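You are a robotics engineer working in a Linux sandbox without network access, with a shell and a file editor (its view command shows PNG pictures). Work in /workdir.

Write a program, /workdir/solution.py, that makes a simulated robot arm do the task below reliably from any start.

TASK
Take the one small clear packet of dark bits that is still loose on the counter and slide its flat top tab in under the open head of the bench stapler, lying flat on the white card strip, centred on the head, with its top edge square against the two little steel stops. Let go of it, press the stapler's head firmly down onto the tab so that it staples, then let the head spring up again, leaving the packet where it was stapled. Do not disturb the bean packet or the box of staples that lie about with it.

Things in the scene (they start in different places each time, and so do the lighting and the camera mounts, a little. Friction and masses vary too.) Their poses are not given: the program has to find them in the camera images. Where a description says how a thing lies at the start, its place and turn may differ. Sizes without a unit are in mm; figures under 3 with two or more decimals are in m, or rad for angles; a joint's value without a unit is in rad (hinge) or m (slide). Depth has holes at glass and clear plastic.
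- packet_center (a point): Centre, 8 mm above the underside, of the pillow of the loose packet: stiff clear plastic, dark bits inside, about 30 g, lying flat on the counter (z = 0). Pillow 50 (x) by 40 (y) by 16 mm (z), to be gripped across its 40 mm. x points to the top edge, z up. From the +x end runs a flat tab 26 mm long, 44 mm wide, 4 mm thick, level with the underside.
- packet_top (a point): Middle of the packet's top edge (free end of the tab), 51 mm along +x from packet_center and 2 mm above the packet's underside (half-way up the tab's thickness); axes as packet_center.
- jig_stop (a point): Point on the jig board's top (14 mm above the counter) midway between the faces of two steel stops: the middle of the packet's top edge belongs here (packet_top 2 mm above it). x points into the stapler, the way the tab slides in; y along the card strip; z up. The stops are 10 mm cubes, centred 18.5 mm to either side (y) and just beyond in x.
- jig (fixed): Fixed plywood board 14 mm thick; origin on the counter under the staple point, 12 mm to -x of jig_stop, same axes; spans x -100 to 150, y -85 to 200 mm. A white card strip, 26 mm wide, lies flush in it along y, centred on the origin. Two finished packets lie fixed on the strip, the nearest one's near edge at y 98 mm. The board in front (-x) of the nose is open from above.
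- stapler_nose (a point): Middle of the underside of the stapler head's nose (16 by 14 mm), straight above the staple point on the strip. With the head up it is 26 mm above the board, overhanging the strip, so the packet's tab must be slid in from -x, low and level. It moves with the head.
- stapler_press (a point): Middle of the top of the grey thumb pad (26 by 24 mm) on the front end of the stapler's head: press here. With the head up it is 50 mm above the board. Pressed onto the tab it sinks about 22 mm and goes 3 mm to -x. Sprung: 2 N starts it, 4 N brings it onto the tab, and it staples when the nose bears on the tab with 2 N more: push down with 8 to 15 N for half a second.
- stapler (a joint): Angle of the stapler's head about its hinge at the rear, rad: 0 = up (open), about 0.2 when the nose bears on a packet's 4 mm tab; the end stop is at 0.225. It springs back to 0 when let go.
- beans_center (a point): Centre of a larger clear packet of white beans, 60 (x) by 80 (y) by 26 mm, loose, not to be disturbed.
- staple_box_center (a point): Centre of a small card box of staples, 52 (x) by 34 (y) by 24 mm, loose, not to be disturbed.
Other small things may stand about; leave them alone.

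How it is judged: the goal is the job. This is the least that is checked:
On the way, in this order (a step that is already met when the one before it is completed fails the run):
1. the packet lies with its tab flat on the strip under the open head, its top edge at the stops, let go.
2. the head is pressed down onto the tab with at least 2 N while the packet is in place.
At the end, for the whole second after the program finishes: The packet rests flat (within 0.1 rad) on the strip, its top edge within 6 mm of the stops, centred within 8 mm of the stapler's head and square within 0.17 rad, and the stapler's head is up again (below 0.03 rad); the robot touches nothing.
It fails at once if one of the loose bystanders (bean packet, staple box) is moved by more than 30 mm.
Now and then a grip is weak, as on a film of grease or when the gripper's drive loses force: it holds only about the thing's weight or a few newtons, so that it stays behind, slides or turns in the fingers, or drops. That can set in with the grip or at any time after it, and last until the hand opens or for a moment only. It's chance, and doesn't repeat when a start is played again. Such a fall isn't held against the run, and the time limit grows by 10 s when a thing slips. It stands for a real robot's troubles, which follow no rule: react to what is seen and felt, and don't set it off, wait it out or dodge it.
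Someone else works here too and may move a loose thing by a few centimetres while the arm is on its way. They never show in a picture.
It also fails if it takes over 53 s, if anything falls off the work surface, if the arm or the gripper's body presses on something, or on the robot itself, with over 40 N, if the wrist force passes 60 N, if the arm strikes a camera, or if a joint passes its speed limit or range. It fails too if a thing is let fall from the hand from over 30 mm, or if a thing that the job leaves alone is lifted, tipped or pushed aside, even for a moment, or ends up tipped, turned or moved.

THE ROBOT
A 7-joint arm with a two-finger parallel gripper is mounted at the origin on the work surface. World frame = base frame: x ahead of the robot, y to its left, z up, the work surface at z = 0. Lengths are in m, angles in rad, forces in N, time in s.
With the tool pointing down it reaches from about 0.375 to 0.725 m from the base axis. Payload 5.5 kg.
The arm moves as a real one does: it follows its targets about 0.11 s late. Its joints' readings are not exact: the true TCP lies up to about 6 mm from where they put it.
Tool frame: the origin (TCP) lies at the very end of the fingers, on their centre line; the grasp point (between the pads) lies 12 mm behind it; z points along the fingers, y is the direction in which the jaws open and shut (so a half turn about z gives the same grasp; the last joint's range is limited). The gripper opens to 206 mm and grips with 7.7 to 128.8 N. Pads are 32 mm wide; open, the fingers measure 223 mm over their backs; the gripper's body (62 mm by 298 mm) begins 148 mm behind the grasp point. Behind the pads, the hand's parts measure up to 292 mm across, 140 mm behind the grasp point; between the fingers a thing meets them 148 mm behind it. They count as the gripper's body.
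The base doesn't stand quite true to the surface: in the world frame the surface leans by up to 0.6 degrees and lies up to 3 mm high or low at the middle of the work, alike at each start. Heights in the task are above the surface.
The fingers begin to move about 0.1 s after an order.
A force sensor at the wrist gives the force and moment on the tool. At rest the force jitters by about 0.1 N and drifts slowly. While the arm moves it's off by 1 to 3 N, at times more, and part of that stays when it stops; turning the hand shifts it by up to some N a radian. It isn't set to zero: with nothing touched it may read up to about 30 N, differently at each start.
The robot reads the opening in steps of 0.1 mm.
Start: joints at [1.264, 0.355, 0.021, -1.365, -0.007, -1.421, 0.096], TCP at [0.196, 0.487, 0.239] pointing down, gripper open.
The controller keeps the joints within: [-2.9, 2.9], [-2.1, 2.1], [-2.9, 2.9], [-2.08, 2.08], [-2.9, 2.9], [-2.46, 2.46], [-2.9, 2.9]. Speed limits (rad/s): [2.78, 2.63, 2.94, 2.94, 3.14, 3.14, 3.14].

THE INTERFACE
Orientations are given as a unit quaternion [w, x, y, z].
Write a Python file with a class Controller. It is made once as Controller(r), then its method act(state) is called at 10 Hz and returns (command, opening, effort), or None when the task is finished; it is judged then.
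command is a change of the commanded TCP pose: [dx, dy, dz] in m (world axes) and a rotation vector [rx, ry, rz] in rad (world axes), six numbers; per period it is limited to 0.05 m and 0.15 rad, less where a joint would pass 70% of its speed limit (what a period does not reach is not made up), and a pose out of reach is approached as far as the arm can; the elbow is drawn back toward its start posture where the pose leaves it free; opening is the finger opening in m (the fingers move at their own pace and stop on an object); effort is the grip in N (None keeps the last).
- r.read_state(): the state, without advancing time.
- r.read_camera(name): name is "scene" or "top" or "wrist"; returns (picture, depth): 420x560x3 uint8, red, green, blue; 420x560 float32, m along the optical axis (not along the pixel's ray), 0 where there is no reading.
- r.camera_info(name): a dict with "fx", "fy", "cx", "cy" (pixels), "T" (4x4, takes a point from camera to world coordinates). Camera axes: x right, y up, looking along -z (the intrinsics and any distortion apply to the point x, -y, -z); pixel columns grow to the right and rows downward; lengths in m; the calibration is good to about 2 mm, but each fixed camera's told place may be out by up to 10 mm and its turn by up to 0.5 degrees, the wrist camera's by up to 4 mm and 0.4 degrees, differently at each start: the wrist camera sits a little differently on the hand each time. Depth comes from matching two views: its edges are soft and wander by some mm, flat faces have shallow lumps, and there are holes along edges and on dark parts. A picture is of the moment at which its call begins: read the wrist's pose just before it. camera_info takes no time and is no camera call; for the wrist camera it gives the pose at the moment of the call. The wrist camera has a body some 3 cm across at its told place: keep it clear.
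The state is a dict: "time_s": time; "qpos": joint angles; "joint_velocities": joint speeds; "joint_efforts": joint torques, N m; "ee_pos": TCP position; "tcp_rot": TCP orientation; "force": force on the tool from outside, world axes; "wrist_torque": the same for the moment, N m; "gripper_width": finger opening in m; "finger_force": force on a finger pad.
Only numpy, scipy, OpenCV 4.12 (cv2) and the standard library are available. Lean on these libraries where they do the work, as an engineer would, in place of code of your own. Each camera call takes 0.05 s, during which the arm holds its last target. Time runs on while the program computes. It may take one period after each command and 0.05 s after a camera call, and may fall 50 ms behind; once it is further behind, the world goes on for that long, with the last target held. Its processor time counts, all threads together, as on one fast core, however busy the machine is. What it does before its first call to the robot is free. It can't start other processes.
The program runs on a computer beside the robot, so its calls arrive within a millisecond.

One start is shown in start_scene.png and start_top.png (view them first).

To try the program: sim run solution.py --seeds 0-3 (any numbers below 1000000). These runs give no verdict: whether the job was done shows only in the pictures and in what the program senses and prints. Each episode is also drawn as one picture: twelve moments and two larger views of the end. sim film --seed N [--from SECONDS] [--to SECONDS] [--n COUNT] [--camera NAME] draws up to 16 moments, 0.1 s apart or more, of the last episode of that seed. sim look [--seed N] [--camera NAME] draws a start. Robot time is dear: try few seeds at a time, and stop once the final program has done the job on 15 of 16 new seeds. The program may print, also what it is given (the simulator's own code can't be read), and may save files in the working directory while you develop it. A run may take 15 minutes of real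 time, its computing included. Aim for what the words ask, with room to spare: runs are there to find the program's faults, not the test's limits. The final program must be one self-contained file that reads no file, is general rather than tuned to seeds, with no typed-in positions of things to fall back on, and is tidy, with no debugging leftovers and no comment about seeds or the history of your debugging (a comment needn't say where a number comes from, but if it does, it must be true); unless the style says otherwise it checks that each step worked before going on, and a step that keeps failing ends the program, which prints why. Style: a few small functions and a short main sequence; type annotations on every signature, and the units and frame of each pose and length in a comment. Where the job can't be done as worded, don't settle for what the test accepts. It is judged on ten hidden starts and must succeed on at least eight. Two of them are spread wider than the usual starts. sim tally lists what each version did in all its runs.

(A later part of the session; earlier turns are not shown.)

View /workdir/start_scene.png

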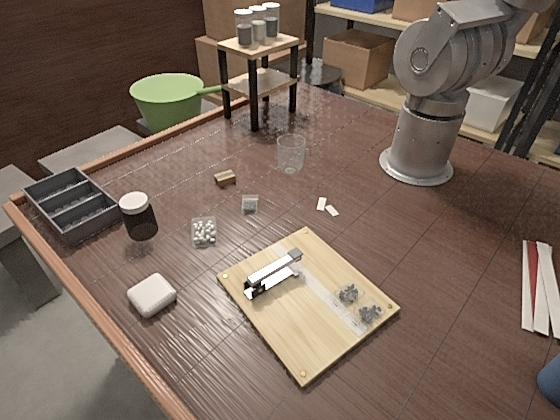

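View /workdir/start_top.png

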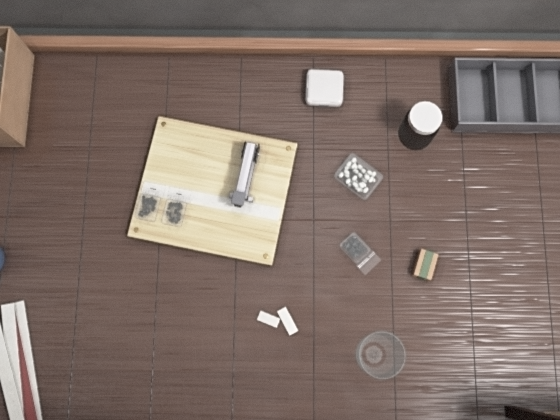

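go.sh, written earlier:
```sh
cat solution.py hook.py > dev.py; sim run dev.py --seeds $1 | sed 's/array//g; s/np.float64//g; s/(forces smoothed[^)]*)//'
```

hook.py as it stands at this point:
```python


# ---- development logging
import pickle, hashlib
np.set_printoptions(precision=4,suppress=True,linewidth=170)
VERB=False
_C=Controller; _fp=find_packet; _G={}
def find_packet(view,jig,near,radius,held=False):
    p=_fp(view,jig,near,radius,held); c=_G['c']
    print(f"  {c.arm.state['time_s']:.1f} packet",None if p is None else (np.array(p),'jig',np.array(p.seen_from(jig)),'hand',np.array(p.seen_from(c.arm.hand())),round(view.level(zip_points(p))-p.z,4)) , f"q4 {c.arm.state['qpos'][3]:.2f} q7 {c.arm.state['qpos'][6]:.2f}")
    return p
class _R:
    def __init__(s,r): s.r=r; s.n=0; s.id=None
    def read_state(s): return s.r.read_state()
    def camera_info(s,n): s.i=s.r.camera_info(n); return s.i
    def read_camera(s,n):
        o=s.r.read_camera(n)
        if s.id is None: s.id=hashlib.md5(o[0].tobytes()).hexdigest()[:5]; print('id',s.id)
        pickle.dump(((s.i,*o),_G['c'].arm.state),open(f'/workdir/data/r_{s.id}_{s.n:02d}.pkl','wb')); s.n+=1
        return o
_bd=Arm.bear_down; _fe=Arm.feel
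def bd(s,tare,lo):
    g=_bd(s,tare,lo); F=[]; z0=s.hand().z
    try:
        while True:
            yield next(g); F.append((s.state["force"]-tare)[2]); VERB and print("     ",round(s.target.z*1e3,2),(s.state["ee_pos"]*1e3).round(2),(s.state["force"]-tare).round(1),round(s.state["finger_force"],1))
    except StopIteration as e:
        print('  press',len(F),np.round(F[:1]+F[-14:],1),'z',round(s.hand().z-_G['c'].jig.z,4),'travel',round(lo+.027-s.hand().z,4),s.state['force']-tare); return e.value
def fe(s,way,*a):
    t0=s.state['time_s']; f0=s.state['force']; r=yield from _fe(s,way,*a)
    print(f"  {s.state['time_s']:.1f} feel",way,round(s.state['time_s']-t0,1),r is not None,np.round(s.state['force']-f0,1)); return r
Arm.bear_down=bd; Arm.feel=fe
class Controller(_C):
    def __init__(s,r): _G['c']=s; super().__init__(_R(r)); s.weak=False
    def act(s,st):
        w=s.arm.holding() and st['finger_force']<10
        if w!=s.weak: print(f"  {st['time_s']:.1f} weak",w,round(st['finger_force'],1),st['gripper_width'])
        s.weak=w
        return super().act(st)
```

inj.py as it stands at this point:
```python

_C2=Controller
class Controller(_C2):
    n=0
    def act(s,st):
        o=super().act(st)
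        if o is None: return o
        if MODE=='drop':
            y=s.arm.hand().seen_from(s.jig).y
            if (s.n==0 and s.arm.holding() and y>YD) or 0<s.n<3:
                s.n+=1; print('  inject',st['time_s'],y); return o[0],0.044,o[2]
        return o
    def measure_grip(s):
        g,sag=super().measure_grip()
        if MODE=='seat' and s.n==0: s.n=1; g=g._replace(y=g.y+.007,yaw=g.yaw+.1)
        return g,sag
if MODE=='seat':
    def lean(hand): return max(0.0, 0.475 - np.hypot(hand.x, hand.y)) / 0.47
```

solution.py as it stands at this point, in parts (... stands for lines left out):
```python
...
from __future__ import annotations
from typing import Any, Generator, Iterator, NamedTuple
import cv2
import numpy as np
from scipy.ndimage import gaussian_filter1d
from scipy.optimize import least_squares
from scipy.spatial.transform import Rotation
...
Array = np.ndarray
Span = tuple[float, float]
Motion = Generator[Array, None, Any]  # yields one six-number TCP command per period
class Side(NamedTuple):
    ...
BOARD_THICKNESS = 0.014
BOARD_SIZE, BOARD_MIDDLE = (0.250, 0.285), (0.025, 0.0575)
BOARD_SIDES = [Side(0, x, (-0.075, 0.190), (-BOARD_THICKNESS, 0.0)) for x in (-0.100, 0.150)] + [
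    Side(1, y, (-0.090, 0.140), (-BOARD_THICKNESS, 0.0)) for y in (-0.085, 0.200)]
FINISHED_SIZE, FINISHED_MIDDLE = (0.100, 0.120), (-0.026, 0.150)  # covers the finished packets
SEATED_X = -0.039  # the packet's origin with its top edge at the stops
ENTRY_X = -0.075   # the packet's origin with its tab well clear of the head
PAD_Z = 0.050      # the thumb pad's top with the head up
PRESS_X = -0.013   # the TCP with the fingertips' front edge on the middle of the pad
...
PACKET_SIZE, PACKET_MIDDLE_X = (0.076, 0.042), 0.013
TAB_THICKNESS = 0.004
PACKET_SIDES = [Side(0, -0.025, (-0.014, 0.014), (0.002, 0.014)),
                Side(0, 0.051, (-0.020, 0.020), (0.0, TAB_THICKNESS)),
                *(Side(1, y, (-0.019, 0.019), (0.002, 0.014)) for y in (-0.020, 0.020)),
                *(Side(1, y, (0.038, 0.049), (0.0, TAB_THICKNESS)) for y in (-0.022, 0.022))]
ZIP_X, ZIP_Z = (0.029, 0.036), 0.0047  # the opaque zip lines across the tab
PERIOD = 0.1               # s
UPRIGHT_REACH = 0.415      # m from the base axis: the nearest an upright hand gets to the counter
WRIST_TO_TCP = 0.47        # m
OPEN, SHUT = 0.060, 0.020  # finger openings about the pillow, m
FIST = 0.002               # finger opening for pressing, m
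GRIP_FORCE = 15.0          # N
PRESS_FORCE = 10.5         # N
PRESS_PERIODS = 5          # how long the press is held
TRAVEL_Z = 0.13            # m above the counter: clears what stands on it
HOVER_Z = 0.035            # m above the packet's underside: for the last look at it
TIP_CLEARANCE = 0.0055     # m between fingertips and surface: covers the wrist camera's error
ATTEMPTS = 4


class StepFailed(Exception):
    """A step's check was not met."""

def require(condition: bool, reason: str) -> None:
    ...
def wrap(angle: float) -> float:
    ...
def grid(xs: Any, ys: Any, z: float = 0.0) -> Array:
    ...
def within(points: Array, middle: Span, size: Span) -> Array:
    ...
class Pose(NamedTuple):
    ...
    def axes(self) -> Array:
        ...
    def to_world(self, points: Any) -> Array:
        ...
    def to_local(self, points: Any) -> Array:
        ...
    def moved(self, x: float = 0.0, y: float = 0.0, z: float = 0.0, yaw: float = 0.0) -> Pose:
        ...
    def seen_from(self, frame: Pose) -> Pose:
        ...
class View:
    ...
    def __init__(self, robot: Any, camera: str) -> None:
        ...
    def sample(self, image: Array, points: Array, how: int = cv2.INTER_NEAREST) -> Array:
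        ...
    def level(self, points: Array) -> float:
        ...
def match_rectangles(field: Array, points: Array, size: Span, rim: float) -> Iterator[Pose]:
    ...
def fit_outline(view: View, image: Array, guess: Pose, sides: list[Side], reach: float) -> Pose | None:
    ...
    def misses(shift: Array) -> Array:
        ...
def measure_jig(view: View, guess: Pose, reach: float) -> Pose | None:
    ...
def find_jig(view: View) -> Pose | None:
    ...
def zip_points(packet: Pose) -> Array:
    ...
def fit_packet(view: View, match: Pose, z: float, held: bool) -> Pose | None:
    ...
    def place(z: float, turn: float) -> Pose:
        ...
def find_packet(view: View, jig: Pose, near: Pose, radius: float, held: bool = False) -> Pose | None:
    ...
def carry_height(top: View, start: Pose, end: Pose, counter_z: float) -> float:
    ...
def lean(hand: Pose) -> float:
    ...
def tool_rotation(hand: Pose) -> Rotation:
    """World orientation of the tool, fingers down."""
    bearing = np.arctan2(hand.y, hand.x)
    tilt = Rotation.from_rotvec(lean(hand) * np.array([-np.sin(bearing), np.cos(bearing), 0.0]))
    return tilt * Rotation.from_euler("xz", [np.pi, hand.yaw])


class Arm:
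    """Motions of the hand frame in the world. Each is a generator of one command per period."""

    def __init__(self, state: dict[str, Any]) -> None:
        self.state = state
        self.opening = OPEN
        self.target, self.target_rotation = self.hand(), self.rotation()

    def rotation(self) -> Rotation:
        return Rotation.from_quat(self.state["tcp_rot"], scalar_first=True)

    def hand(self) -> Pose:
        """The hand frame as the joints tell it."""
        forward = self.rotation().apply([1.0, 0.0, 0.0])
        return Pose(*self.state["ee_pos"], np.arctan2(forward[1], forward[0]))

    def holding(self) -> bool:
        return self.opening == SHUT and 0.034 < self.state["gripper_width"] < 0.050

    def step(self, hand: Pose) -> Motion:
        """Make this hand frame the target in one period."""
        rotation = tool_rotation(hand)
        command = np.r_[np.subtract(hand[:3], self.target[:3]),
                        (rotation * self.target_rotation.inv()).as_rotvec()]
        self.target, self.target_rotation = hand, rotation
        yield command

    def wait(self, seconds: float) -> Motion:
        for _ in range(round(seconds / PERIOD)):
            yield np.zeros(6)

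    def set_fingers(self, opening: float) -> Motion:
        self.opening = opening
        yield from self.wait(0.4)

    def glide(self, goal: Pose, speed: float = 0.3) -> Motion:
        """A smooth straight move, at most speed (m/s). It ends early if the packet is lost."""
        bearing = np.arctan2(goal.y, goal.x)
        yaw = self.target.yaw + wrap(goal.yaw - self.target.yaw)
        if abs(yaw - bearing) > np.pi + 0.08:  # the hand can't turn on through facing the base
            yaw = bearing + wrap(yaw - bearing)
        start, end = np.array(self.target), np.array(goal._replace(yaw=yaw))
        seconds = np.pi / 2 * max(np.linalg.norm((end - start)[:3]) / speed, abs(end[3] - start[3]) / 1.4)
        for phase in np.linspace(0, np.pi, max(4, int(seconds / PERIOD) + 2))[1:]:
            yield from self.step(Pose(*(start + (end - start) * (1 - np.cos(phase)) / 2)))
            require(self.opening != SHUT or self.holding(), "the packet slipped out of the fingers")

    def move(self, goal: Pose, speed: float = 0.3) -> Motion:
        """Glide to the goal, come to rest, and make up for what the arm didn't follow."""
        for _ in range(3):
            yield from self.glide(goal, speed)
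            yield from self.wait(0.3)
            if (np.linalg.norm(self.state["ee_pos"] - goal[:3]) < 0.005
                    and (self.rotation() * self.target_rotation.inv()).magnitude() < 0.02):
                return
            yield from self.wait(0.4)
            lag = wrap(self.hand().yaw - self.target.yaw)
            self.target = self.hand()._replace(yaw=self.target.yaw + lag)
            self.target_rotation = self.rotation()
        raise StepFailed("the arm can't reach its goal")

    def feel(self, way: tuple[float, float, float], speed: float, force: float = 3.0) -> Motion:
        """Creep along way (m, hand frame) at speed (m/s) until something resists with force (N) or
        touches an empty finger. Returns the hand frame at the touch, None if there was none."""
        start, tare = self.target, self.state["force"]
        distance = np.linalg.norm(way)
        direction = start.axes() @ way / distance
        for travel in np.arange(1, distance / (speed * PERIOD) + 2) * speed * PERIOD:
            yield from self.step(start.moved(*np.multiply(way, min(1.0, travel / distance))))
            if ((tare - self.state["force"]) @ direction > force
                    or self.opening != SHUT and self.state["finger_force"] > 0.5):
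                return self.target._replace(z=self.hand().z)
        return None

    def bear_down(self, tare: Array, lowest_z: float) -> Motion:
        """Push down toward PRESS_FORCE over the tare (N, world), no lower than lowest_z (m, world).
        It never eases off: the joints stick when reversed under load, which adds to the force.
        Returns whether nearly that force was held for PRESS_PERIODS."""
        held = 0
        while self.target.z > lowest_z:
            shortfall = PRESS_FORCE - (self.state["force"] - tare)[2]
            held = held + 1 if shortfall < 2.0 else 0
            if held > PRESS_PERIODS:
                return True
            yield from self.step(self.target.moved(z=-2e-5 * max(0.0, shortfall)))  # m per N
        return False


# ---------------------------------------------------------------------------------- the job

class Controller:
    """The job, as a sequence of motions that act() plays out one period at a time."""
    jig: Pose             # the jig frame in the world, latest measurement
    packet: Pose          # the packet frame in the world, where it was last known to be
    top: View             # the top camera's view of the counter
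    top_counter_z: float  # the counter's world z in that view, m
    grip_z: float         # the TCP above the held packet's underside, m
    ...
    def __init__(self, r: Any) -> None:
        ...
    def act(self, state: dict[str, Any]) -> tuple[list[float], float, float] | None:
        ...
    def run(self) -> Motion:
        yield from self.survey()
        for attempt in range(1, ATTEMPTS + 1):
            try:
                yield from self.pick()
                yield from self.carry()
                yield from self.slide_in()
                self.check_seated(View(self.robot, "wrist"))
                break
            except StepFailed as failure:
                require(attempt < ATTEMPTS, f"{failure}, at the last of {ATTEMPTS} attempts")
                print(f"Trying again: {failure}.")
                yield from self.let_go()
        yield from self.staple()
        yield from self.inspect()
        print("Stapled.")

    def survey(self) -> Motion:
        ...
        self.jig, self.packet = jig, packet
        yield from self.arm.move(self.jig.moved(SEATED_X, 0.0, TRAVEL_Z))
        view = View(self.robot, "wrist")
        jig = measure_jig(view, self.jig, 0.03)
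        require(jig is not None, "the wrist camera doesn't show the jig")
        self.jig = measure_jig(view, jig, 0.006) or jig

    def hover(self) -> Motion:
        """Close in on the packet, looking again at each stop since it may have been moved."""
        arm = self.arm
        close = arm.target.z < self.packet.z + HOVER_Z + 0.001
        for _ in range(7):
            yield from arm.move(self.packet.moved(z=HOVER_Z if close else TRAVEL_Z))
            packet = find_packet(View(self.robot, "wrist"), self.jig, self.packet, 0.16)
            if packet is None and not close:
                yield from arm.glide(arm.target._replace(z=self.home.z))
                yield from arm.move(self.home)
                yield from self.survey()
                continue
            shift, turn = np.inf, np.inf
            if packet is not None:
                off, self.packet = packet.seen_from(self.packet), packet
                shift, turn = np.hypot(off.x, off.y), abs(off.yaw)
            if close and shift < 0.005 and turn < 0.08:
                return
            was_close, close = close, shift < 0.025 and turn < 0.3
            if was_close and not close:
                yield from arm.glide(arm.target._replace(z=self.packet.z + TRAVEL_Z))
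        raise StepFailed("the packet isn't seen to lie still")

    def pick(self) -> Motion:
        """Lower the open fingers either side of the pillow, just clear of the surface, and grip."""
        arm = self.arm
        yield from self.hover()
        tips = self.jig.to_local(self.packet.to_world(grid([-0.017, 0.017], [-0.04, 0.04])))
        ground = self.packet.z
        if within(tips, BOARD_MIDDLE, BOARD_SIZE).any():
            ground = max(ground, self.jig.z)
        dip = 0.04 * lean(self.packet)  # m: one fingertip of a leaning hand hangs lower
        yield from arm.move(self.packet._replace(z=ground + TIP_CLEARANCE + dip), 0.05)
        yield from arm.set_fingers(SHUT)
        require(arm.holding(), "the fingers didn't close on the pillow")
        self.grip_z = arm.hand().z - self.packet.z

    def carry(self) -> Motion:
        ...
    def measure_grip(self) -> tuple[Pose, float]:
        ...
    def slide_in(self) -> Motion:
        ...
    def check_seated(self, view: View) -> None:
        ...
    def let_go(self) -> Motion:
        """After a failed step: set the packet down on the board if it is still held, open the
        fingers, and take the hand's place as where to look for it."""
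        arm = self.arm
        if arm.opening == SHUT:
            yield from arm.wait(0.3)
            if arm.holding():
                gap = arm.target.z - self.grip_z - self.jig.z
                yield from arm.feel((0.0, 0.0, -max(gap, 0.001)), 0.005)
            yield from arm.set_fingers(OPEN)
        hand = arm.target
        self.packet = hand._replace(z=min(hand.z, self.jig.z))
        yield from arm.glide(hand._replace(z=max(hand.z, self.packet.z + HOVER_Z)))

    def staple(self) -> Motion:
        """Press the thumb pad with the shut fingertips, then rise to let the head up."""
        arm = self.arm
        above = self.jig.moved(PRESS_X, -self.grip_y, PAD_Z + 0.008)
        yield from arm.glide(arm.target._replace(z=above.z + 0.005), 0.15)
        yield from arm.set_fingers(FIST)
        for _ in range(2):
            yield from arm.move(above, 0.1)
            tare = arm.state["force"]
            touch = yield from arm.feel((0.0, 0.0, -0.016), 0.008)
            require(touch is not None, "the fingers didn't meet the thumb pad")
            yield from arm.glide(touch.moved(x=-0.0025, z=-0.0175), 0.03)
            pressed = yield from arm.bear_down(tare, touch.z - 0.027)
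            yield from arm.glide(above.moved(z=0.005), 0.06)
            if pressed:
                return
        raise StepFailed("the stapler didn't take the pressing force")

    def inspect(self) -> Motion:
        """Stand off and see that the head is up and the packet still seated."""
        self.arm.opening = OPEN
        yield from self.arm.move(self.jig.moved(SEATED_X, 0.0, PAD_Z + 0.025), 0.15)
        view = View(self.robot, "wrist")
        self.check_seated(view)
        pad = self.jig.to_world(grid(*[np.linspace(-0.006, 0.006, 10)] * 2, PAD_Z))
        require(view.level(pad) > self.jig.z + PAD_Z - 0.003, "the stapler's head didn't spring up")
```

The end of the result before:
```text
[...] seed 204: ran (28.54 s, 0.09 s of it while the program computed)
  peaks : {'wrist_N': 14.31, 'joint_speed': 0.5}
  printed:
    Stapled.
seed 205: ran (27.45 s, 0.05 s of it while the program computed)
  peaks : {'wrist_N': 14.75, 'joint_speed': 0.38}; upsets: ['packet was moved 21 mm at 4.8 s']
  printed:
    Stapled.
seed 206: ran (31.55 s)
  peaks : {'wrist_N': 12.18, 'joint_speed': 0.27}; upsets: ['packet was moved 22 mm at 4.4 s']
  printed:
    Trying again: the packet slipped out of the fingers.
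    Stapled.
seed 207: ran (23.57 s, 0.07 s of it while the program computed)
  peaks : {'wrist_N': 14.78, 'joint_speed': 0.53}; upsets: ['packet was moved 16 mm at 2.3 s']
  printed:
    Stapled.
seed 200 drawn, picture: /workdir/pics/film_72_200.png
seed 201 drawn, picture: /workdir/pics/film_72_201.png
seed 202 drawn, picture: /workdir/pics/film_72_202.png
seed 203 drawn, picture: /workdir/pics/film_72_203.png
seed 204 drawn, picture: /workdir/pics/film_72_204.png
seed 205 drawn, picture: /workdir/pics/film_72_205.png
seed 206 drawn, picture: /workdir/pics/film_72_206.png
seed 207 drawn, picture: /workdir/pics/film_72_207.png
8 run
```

```bash
cd /workdir; sim film --seed 203 --from 5.5 --to 7.9 --n 12 --camera wrist; sh go.sh 203
```

View /workdir/pics/film_72_203.png

```text
picture: /workdir/pics/part_0_203.png
seed 203: stopped at 7.72 s: the force at the wrist passed 60 N (7.72 s)
  peaks : {'wrist_N': 60.37, 'joint_speed': 0.29}; upsets: ['packet was moved 23 mm at 4.7 s']
  printed:
    id 6ff73
      0.0 packet (([ 0.5694, -0.3155,  0.0059,  0.4577]), 'jig', ([ 0.0753, -0.3771, -0.0197,  0.6133]), 'hand', ([-0.6053, -0.646 , -0.2322, -0.7314]), (0.0043)) q4 -1.37 q7 0.10
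      5.6 packet (([ 0.5612, -0.3194, -0.0048,  0.4312]), 'jig', ([ 0.0652, -0.3624, -0.0158,  0.6038]), 'hand', ([-0.0103, -0.0006, -0.1414, -0.0287]), (0.0048)) q4 -1.12 q7 -0.87
      6.5 packet (([ 0.5607, -0.3192, -0.0039,  0.4267]), 'jig', ([ 0.0646, -0.3624, -0.0149,  0.5993]), 'hand', ([-0.0004, -0.0011, -0.0332, -0.0069]), (0.0048)) q4 -1.28 q7 -0.86
seed 203 drawn, picture: /workdir/pics/film_73_203.png
1 run
```

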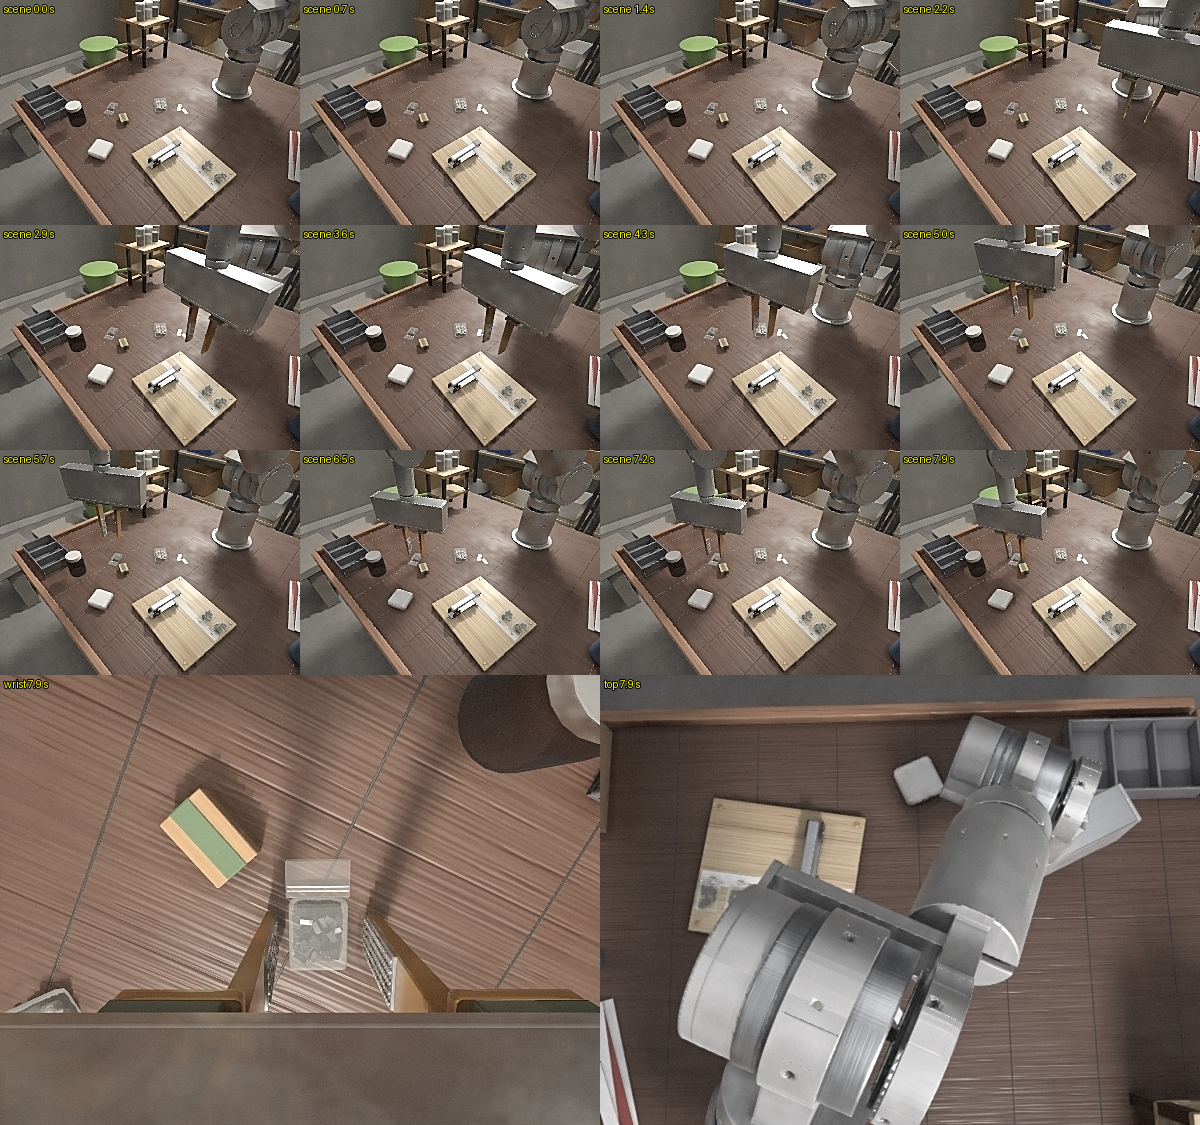

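```bash
cd /workdir; python3 - <<'E'
s=open('solution.py').read()
def rep(a,b):
    global s
    assert s.count(a)==1,a
    s=s.replace(a,b)
rep('''        yield from self.survey()
        for attempt''','''        yield from self.survey()
        yield from self.gauge_height()
        for attempt''')
rep('''    def hover(self) -> Motion:''','''    def touch_pad(self, above: Pose) -> Motion:
        """Creep down from a hand frame above the thumb pad; returns the hand frame at the touch."""
        touch = yield from self.arm.feel((0.0, 0.0, self.jig.z + PAD_Z - 0.012 - above.z), 0.008, 5.0)
        require(touch is not None, "the fingers didn't meet the thumb pad")
        return touch

    def gauge_height(self) -> Motion:
        """Find the wrist camera's error in height by a light touch on the sprung thumb pad.
        The counter is too hard for the stiff arm to feel for safely."""
        arm = self.arm
        arm.opening = FIST
        yield from arm.move(self.jig.moved(z=PAD_Z + 0.012))
        self.jig = measure_jig(View(self.robot, "wrist"), self.jig, 0.006) or self.jig
        touch = yield from self.touch_pad(arm.target)
        self.tip_z = touch.z - self.jig.z - PAD_Z
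        yield from arm.glide(self.jig.moved(z=TRAVEL_Z))
        arm.opening = OPEN

    def hover(self) -> Motion:''')
rep('''        """Creep down from a hand frame above the thumb pad; returns the hand frame at the touch."""
        touch = yield from self.arm.feel((0.0, 0.0, self.jig.z + PAD_Z - 0.012 - above.z), 0.008, 5.0)''','''        """Creep down onto the thumb pad from just above it; returns the hand frame at the touch."""
        touch = yield from self.arm.feel((0.0, 0.0, -0.024), 0.008, 5.0)''')
rep("def touch_pad(self, above: Pose)","def touch_pad(self)")
rep("self.touch_pad(arm.target)","self.touch_pad()")
rep('''            touch = yield from arm.feel((0.0, 0.0, -0.016), 0.008)
            require(touch is not None, "the fingers didn't meet the thumb pad")
''','''            touch = yield from self.touch_pad()
''')
rep("-self.grip_y, PAD_Z + 0.008)","-self.grip_y, PAD_Z + self.tip_z + 0.006)")
rep("    grip_z: float ","    tip_z: float          # the TCP above a surface as the wrist camera sees it, when touching it, m\n    grip_z: float ")
rep("close = arm.target.z < self.packet.z + HOVER_Z + 0.001","close = arm.target.z < self.packet.z + self.tip_z + HOVER_Z + 0.001")
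rep("self.packet.moved(z=HOVER_Z if close else TRAVEL_Z)","self.packet.moved(z=self.tip_z + (HOVER_Z if close else TRAVEL_Z))")
rep("z=ground + TIP_CLEARANCE + dip","z=ground + self.tip_z + TIP_CLEARANCE + dip")
rep("self.packet.z + HOVER_Z)))","self.packet.z + self.tip_z + HOVER_Z)))")
rep("TIP_CLEARANCE = 0.0055     # m between fingertips and surface: covers the wrist camera's error","TIP_CLEARANCE = 0.0055     # m between the fingertips and the surface when gripping")
rep("def feel(self, way: tuple[float, float, float], speed: float, force: float = 3.0)","def feel(self, way: tuple[float, float, float], speed: float, force: float)")
rep("-max(gap, 0.001)), 0.005)","-max(gap, 0.001)), 0.005, 3.0)")
rep("self.jig.moved(SEATED_X, 0.0, PAD_Z + 0.025)","self.jig.moved(SEATED_X, 0.0, PAD_Z + self.tip_z + 0.025)")
open('solution.py','w').write(s)
h=open('hook.py').read()
h=h.replace("        return super().act(st)","        o=super().act(st)\n        if o is None: print('tip_z',s.tip_z,'grip_z',s.grip_z)\n        return o")
open('hook.py','w').write(h)
E
sh go.sh 203,12
```

```text
seed 203: ran (28.48 s, 0.18 s of it while the program computed)
  peaks : {'wrist_N': 11.9, 'joint_speed': 0.3}; upsets: ['packet was moved 23 mm at 6.9 s']
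  printed:
    id 6ff73
      0.0 packet (([ 0.5694, -0.3155,  0.0059,  0.4577]), 'jig', ([ 0.0753, -0.3771, -0.0197,  0.6133]), 'hand', ([-0.6053, -0.646 , -0.2322, -0.7314]), (0.0043)) q4 -1.37 q7 0.10
      5.1 feel (0.0, 0.0, -0.024) 0.9 True [-0.8  0.4  2.7]
      7.8 packet (([ 0.5613, -0.3194, -0.0048,  0.4363]), 'jig', ([ 0.0665, -0.3628, -0.0165,  0.6113]), 'hand', ([-0.0086, -0.0005, -0.1473, -0.0207]), (0.0052)) q4 -1.13 q7 -0.85
      8.8 packet (([ 0.5606, -0.3195, -0.004 ,  0.4337]), 'jig', ([ 0.0658, -0.363 , -0.0156,  0.6087]), 'hand', ([-0.0002, -0.0004, -0.0396, -0.0041]), (0.005)) q4 -1.29 q7 -0.84
      14.2 packet (([0.4831, 0.0595, 0.0167, 6.1007]), 'jig', ([-0.0759, -0.0028,  0.0044, -0.0099]), 'hand', ([-0.0003, -0.0027, -0.0122, -0.0072]), (0.0052)) q4 -1.78 q7 0.34
      16.6 feel (0.009, 0.0, 0.0) 1.1 True [-3.8  1.2  1.3]
      17.9 feel (0.0, 0.0, (-0.0033667113951907756)) 1.3 False [-7.9  0.5  1.6]
      18.3 packet (([0.5206, 0.0562, 0.0119, 6.1221]), 'jig', ([-0.0384,  0.0004, -0.0004,  0.0114]), 'hand', ([-0.0027, -0.0029, -0.0126,  0.004 ]), (0.05)) q4 -1.68 q7 0.34
      21.2 feel (0.0, 0.0, -0.024) 1.2 True [-0.3  0.8  1.9]
      press 35 [ 3.2  3.7  3.9  3.8  4.   5.2  6.6  7.5  8.4  8.9  9.4  9.7  9.8 10.  10.5] z 0.035 travel 0.0208 [-2.868  -2.0745 10.4948]
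      27.1 packet (([0.5206, 0.056 , 0.0112, 6.1092]), 'jig', ([-0.0387,  0.0003, -0.0004, -0.0023]), 'hand', ([ 0.0014,  0.0002, -0.0842, -0.0026]), (0.0501)) q4 -1.62 q7 0.36
    Stapled.
    tip_z 0.006229714804098924 grip_z 0.012168215449621362
seed 12: ran (30.9 s, 0.2 s of it while the program computed)
  peaks : {'wrist_N': 10.94, 'joint_speed': 0.27}
  printed:
    id cec30
      0.0 packet (([ 0.4936, -0.1036, -0.0009,  4.0954]), 'jig', ([ 0.064 , -0.3097, -0.0189, -1.9887]), 'hand', ([-0.4369, -0.4967, -0.239 ,  2.9064]), (0.0075)) q4 -1.37 q7 0.10
      5.5 feel (0.0, 0.0, -0.024) 2.0 True [-0.7  0.4  2.1]
      8.7 packet (([ 0.4929, -0.1135,  0.0058,  4.0775]), 'jig', ([ 0.0653, -0.3097, -0.0161, -1.9992]), 'hand', ([ 0.0104,  0.0048, -0.1199, -0.0195]), (0.0047)) q4 -1.53 q7 1.92
      9.5 packet (([ 0.4926, -0.1134,  0.0056,  4.0865]), 'jig', ([ 0.0651, -0.3097, -0.0162, -1.9902]), 'hand', ([ 0.0014,  0.0001, -0.0322,  0.0102]), (0.0049)) q4 -1.66 q7 1.91
      16.9 packet (([0.4162, 0.2163, 0.0276, 6.071 ]), 'jig', ([-0.0783, -0.0026,  0.0058, -0.0086]), 'hand', ([-0.0009, -0.0015, -0.0029, -0.0057]), (0.0058)) q4 -1.87 q7 0.80
      19.2 feel (0.009, 0.0, 0.0) 1.0 True [-4.7  1.9  1.7]
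      20.6 feel (0.0, 0.0, (-0.0038087316627127754)) 1.4 False [-0.9 -0.7  0.4]
      21.0 packet (([0.4558, 0.2099, 0.0215, 6.0832]), 'jig', ([-0.0382, -0.0009, -0.0002,  0.0036]), 'hand', ([-0.0017, -0.0028, -0.0027, -0.0019]), (0.0495)) q4 -1.75 q7 0.70
      23.8 feel (0.0, 0.0, -0.024) 1.0 True [-0.  -0.6  1.5]
      press 33 [ 3.9  4.2  4.1  4.3  4.3  5.7  6.7  7.6  8.2  9.1  9.7  9.9 10.3 10.5 10.5] z 0.0267 travel 0.0203 [-2.8721  1.4004 10.4867]
      29.6 packet (([0.4554, 0.2104, 0.0216, 6.0734]), 'jig', ([-0.0392,  0.    , -0.0003, -0.0075]), 'hand', ([ 0.0007, -0.0008, -0.0742, -0.0091]), (0.0496)) q4 -1.68 q7 0.71
    Stapled.
    tip_z -0.0027717201879798453 grip_z 0.0029070935535225155
seed 12 drawn, picture: /workdir/pics/film_75_12.png
seed 203 drawn, picture: /workdir/pics/film_75_203.png
2 run
```

```bash
cd /workdir; sim run solution.py --seeds 300-307 | sed 's/(forces smoothed[^)]*)//'
```

```text
seed 300: ran (30.2 s, 0.1 s of it while the program computed)
  peaks : {'wrist_N': 11.11, 'joint_speed': 0.34}; upsets: ['packet was moved 15 mm at 4.1 s']
  printed:
    Stapled.
seed 301: ran (28.64 s, 0.09 s of it while the program computed)
  peaks : {'wrist_N': 14.76, 'joint_speed': 0.54}; upsets: ['packet was moved 23 mm at 7.1 s']
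  printed:
    Stapled.
seed 302: ran (32.64 s, 0.09 s of it while the program computed)
  peaks : {'wrist_N': 16.37, 'joint_speed': 0.52}; upsets: ['packet was moved 35 mm at 7.1 s']
  printed:
    Stapled.
seed 303: ran (31.55 s, 0.15 s of it while the program computed)
  peaks : {'wrist_N': 14.2, 'joint_speed': 0.2}
  printed:
    Trying again: the packet slipped out of the fingers.
    Stapled.
seed 304: ran (28.18 s, 0.08 s of it while the program computed)
  peaks : {'wrist_N': 11.05, 'joint_speed': 0.2}
  printed:
    Stapled.
seed 305: ran (31.73 s, 0.13 s of it while the program computed)
  peaks : {'wrist_N': 13.63, 'joint_speed': 0.22}; upsets: ['packet was moved 32 mm at 6.8 s']
  printed:
    Trying again: the packet slipped out of the fingers.
    Stapled.
seed 306: ran (29.95 s, 0.2 s of it while the program computed)
  peaks : {'wrist_N': 10.92, 'joint_speed': 0.36}; upsets: ['packet was moved 31 mm at 2.3 s']
  printed:
    Stapled.
seed 307: ran (29.82 s, 0.22 s of it while the program computed)
  peaks : {'wrist_N': 10.67, 'joint_speed': 0.2}
  printed:
    Stapled.
seed 300 drawn, picture: /workdir/pics/film_83_300.png
seed 301 drawn, picture: /workdir/pics/film_83_301.png
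seed 302 drawn, picture: /workdir/pics/film_83_302.png
seed 303 drawn, picture: /workdir/pics/film_83_303.png
seed 304 drawn, picture: /workdir/pics/film_83_304.png
seed 305 drawn, picture: /workdir/pics/film_83_305.png
seed 306 drawn, picture: /workdir/pics/film_83_306.png
seed 307 drawn, picture: /workdir/pics/film_83_307.png
8 run
```

```bash
cd /workdir; sim run solution.py --seeds 308-315 | sed 's/(forces smoothed[^)]*)//'; python3 -c "
import cv2,glob,numpy as np
T=[]
for s in range(300,316):
    im=cv2.imread(sorted(glob.glob(f'pics/film_*_{s}.png'))[-1])[675:,:600][100:360,200:440]
    im=cv2.resize(im,None,fx=1.6,fy=1.6,interpolation=2); cv2.putText(im,str(s),(5,25),0,.8,(0,0,255),2); T.append(im)
cv2.imwrite('m.png',np.vstack([np.hstack(T[k:k+4]) for k in range(0,16,4)]))"; sim film --seed 303 --from 9 --to 14 --n 16 --camera wrist
```

View /workdir/m.png

```text
seed 308: ran (30.62 s, 0.07 s of it while the program computed)
  peaks : {'wrist_N': 12.0, 'joint_speed': 0.34}; upsets: ['packet was moved 21 mm at 2.8 s']
  printed:
    Stapled.
seed 309: ran (29.58 s, 0.08 s of it while the program computed)
  peaks : {'wrist_N': 18.18, 'joint_speed': 0.47}
  printed:
    Stapled.
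seed 310: ran (30.06 s, 0.06 s of it while the program computed)
  peaks : {'wrist_N': 11.01, 'joint_speed': 0.27}
  printed:
    Stapled.
seed 311: ran (28.18 s, 0.18 s of it while the program computed)
  peaks : {'wrist_N': 11.6, 'joint_speed': 0.53}
  printed:
    Stapled.
seed 312: ran (31.62 s, 0.17 s of it while the program computed)
  peaks : {'wrist_N': 10.83, 'joint_speed': 0.26}; upsets: ['packet was moved 31 mm at 8.0 s']
  printed:
    Stapled.
seed 313: ran (28.6 s, 0.25 s of it while the program computed)
  peaks : {'wrist_N': 11.99, 'joint_speed': 0.36}; upsets: ['packet was moved 16 mm at 6.7 s']
  printed:
    Stapled.
seed 314: ran (36.37 s, 0.12 s of it while the program computed)
  peaks : {'wrist_N': 16.0, 'joint_speed': 0.4}; upsets: ['packet was moved 18 mm at 3.9 s']
  printed:
    Trying again: the packet slipped out of the fingers.
    Stapled.
seed 315: ran (32.3 s)
  peaks : {'wrist_N': 10.97, 'joint_speed': 0.34}
  printed:
    Stapled.
seed 308 drawn, picture: /workdir/pics/film_91_308.png
seed 309 drawn, picture: /workdir/pics/film_91_309.png
seed 310 drawn, picture: /workdir/pics/film_91_310.png
seed 311 drawn, picture: /workdir/pics/film_91_311.png
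seed 312 drawn, picture: /workdir/pics/film_91_312.png
seed 313 drawn, picture: /workdir/pics/film_91_313.png
seed 314 drawn, picture: /workdir/pics/film_91_314.png
seed 315 drawn, picture: /workdir/pics/film_91_315.png
8 run
picture: /workdir/pics/part_1_303.png
```

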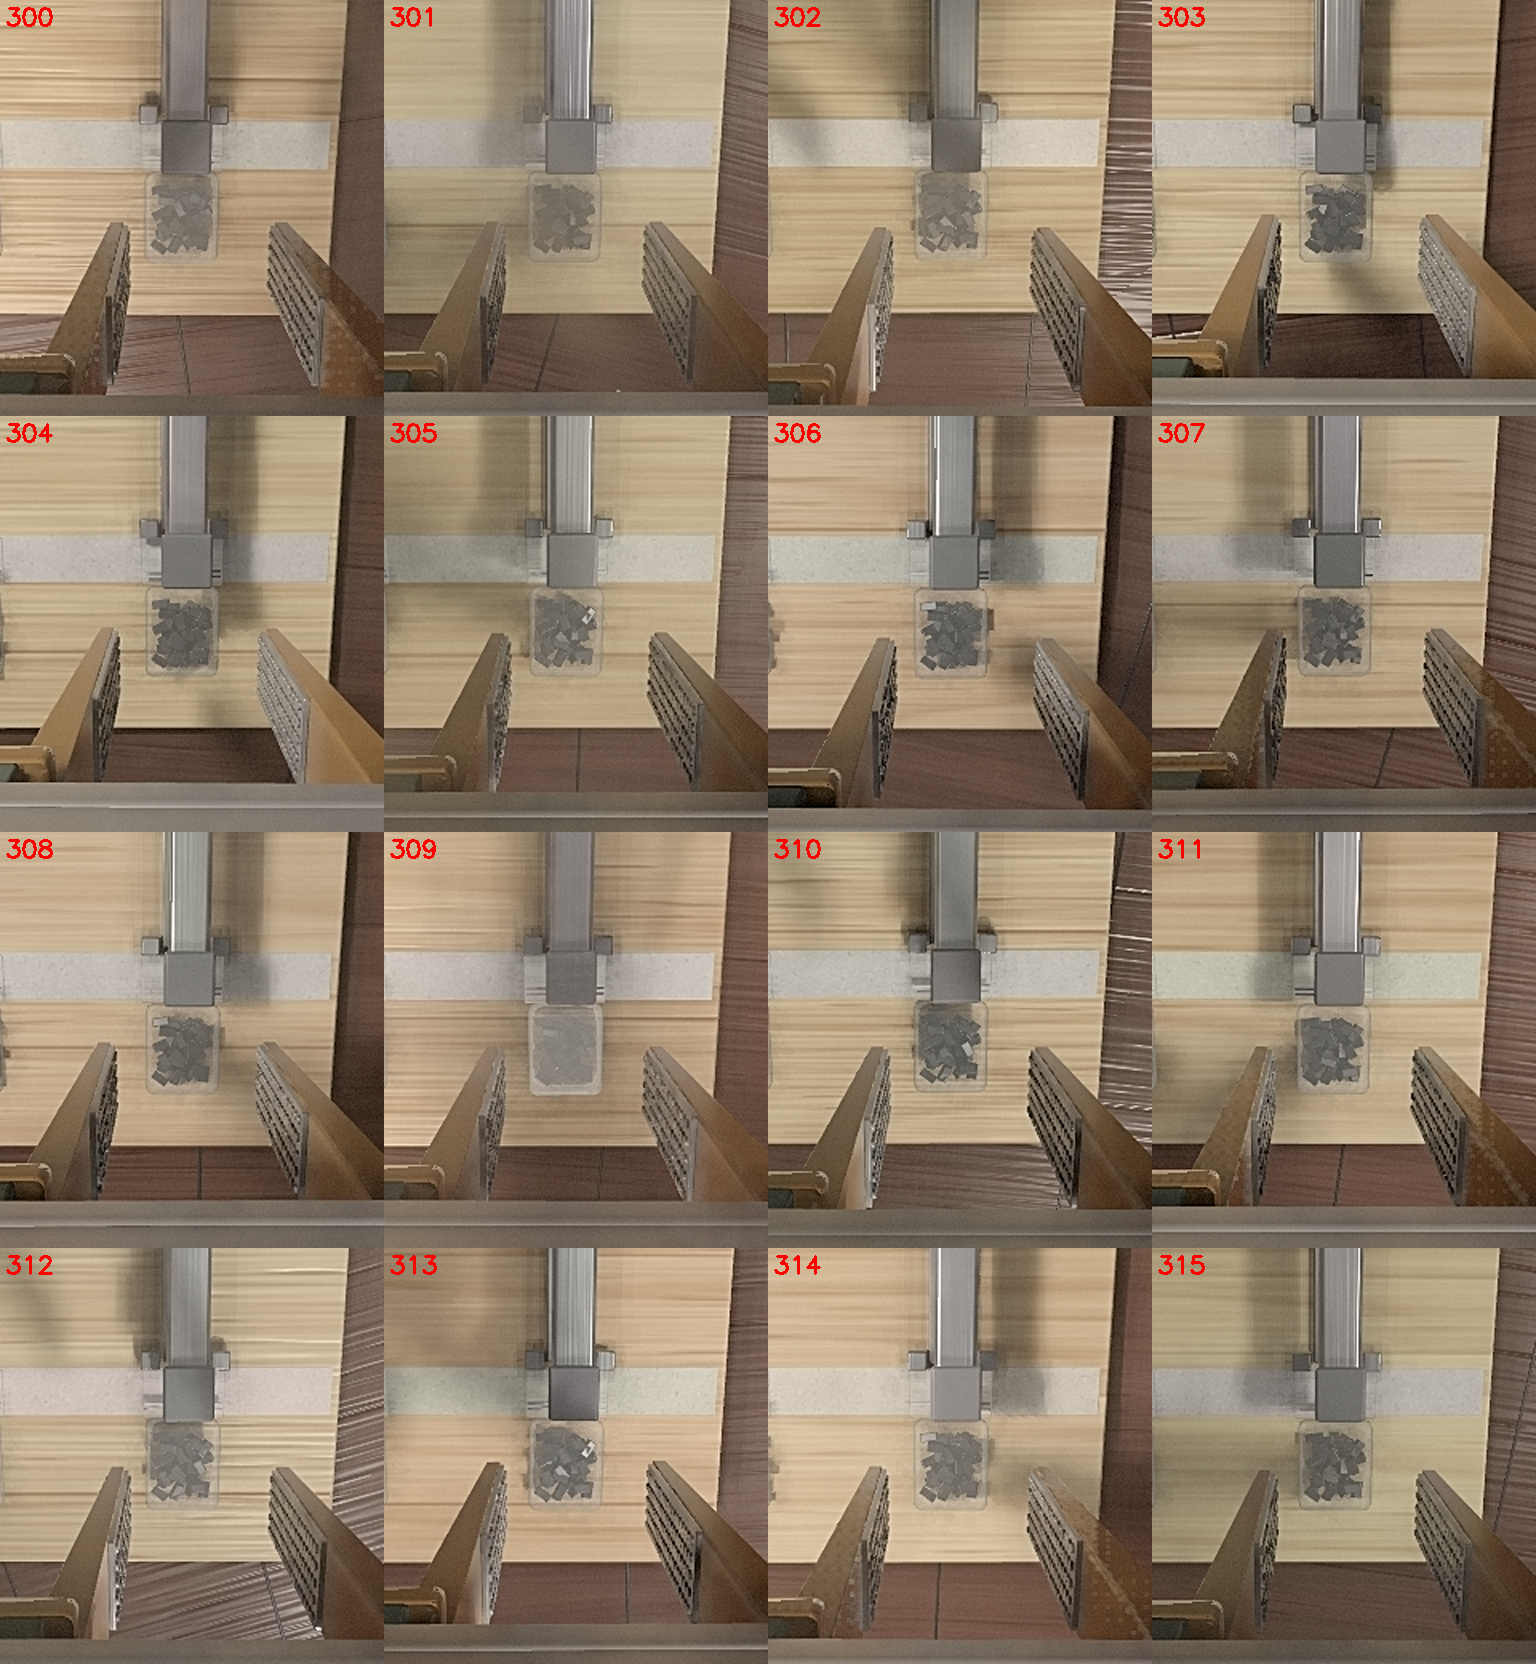

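```bash
cd /workdir; sim film --seed 305 --from 9 --to 14 --n 16 --camera wrist; sim film --seed 314 --from 9 --to 18 --n 16 --camera wrist; python3 -c "
import cv2,glob,numpy as np
T=[cv2.imread(sorted(glob.glob(f'pics/part_*_{s}.png'))[-1]) for s in (303,305,314)]
cv2.imwrite('m.png',np.vstack(T))"; sim tally solution.py; grep -n "open(\|seed\|pickle" solution.py; wc -l solution.py; python3 - <<'E'
import ast
for n in ast.walk(ast.parse(open('/workdir/solution.py').read())):
    if isinstance(n,ast.FunctionDef) and (n.returns is None or any(a.annotation is None and a.arg!='self' for a in n.args.args)): print('unannotated',n.name)
E
```

View /workdir/m.png

```text
picture: /workdir/pics/part_2_305.png
picture: /workdir/pics/part_3_314.png
versions 1-4: 15 runs
version 5, dev.py: 3 runs, on seeds 0,2-3; peak wrist force 28 N, highest fall 0 mm, largest shift of a thing to be left alone 0 mm
version 6, dev.py: 1 runs, on seeds 3; peak wrist force 25 N, highest fall 0 mm, largest shift of a thing to be left alone 0 mm
version 7, dev.py: 4 runs, on seeds 3,8,10-11; peak wrist force 54 N, highest fall 0 mm, largest shift of a thing to be left alone 0 mm
version 8, dev.py: 6 runs, on seeds 3,7,11-14; peak wrist force 18 N, highest fall 0 mm, largest shift of a thing to be left alone 0 mm
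version 9, dev_seat11.py: 1 runs, on seeds 11; peak wrist force 17 N, highest fall 0 mm, largest shift of a thing to be left alone 0 mm
version 10, dev_drop5.py: 1 runs, on seeds 5; peak wrist force 16 N, highest fall 17 mm, largest shift of a thing to be left alone 0 mm
version 11, dev_drop0.py: 1 runs, on seeds 0; peak wrist force 16 N, highest fall 99 mm, largest shift of a thing to be left alone 0 mm
version 12, cap.py: 32 runs, on seeds 100-131; peak wrist force 0 N, highest fall 0 mm, largest shift of a thing to be left alone 0 mm
version 13, solution.py: 8 runs, on seeds 200-207; peak wrist force 60 N, highest fall 0 mm, largest shift of a thing to be left alone 0 mm
version 14, dev.py: 1 runs, on seeds 203; peak wrist force 60 N, highest fall 0 mm, largest shift of a thing to be left alone 0 mm
version 15, dev.py: 2 runs, on seeds 12,203; peak wrist force 12 N, highest fall 0 mm, largest shift of a thing to be left alone 0 mm
version 16, solution.py as it stands: 16 runs, on seeds 300-315; peak wrist force 18 N, highest fall 19 mm, largest shift of a thing to be left alone 0 mm
610 solution.py
```

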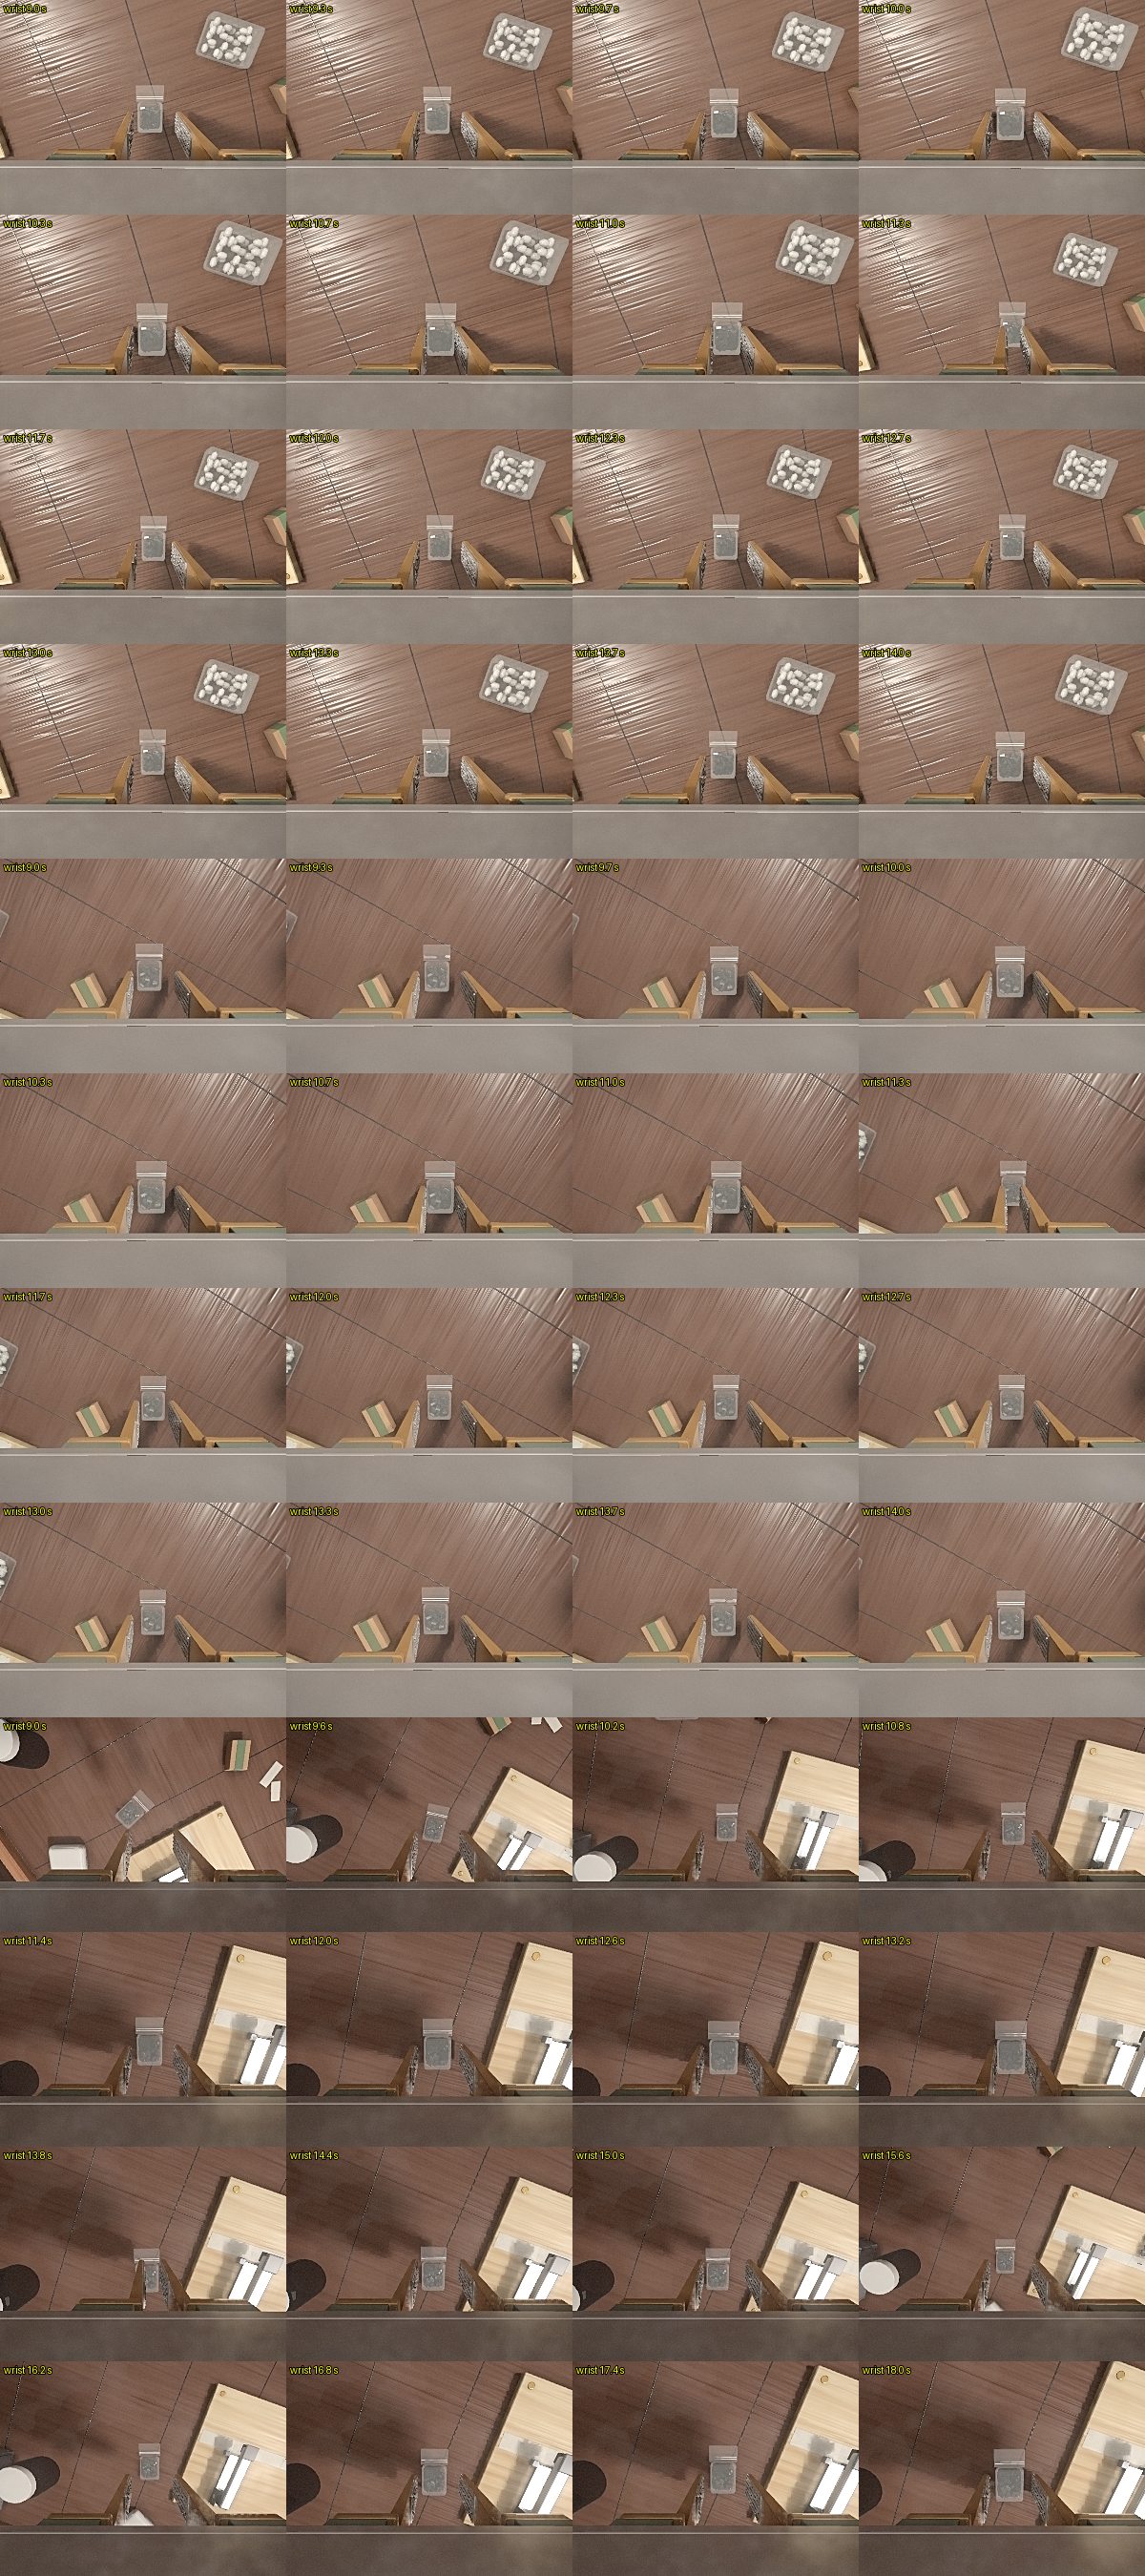

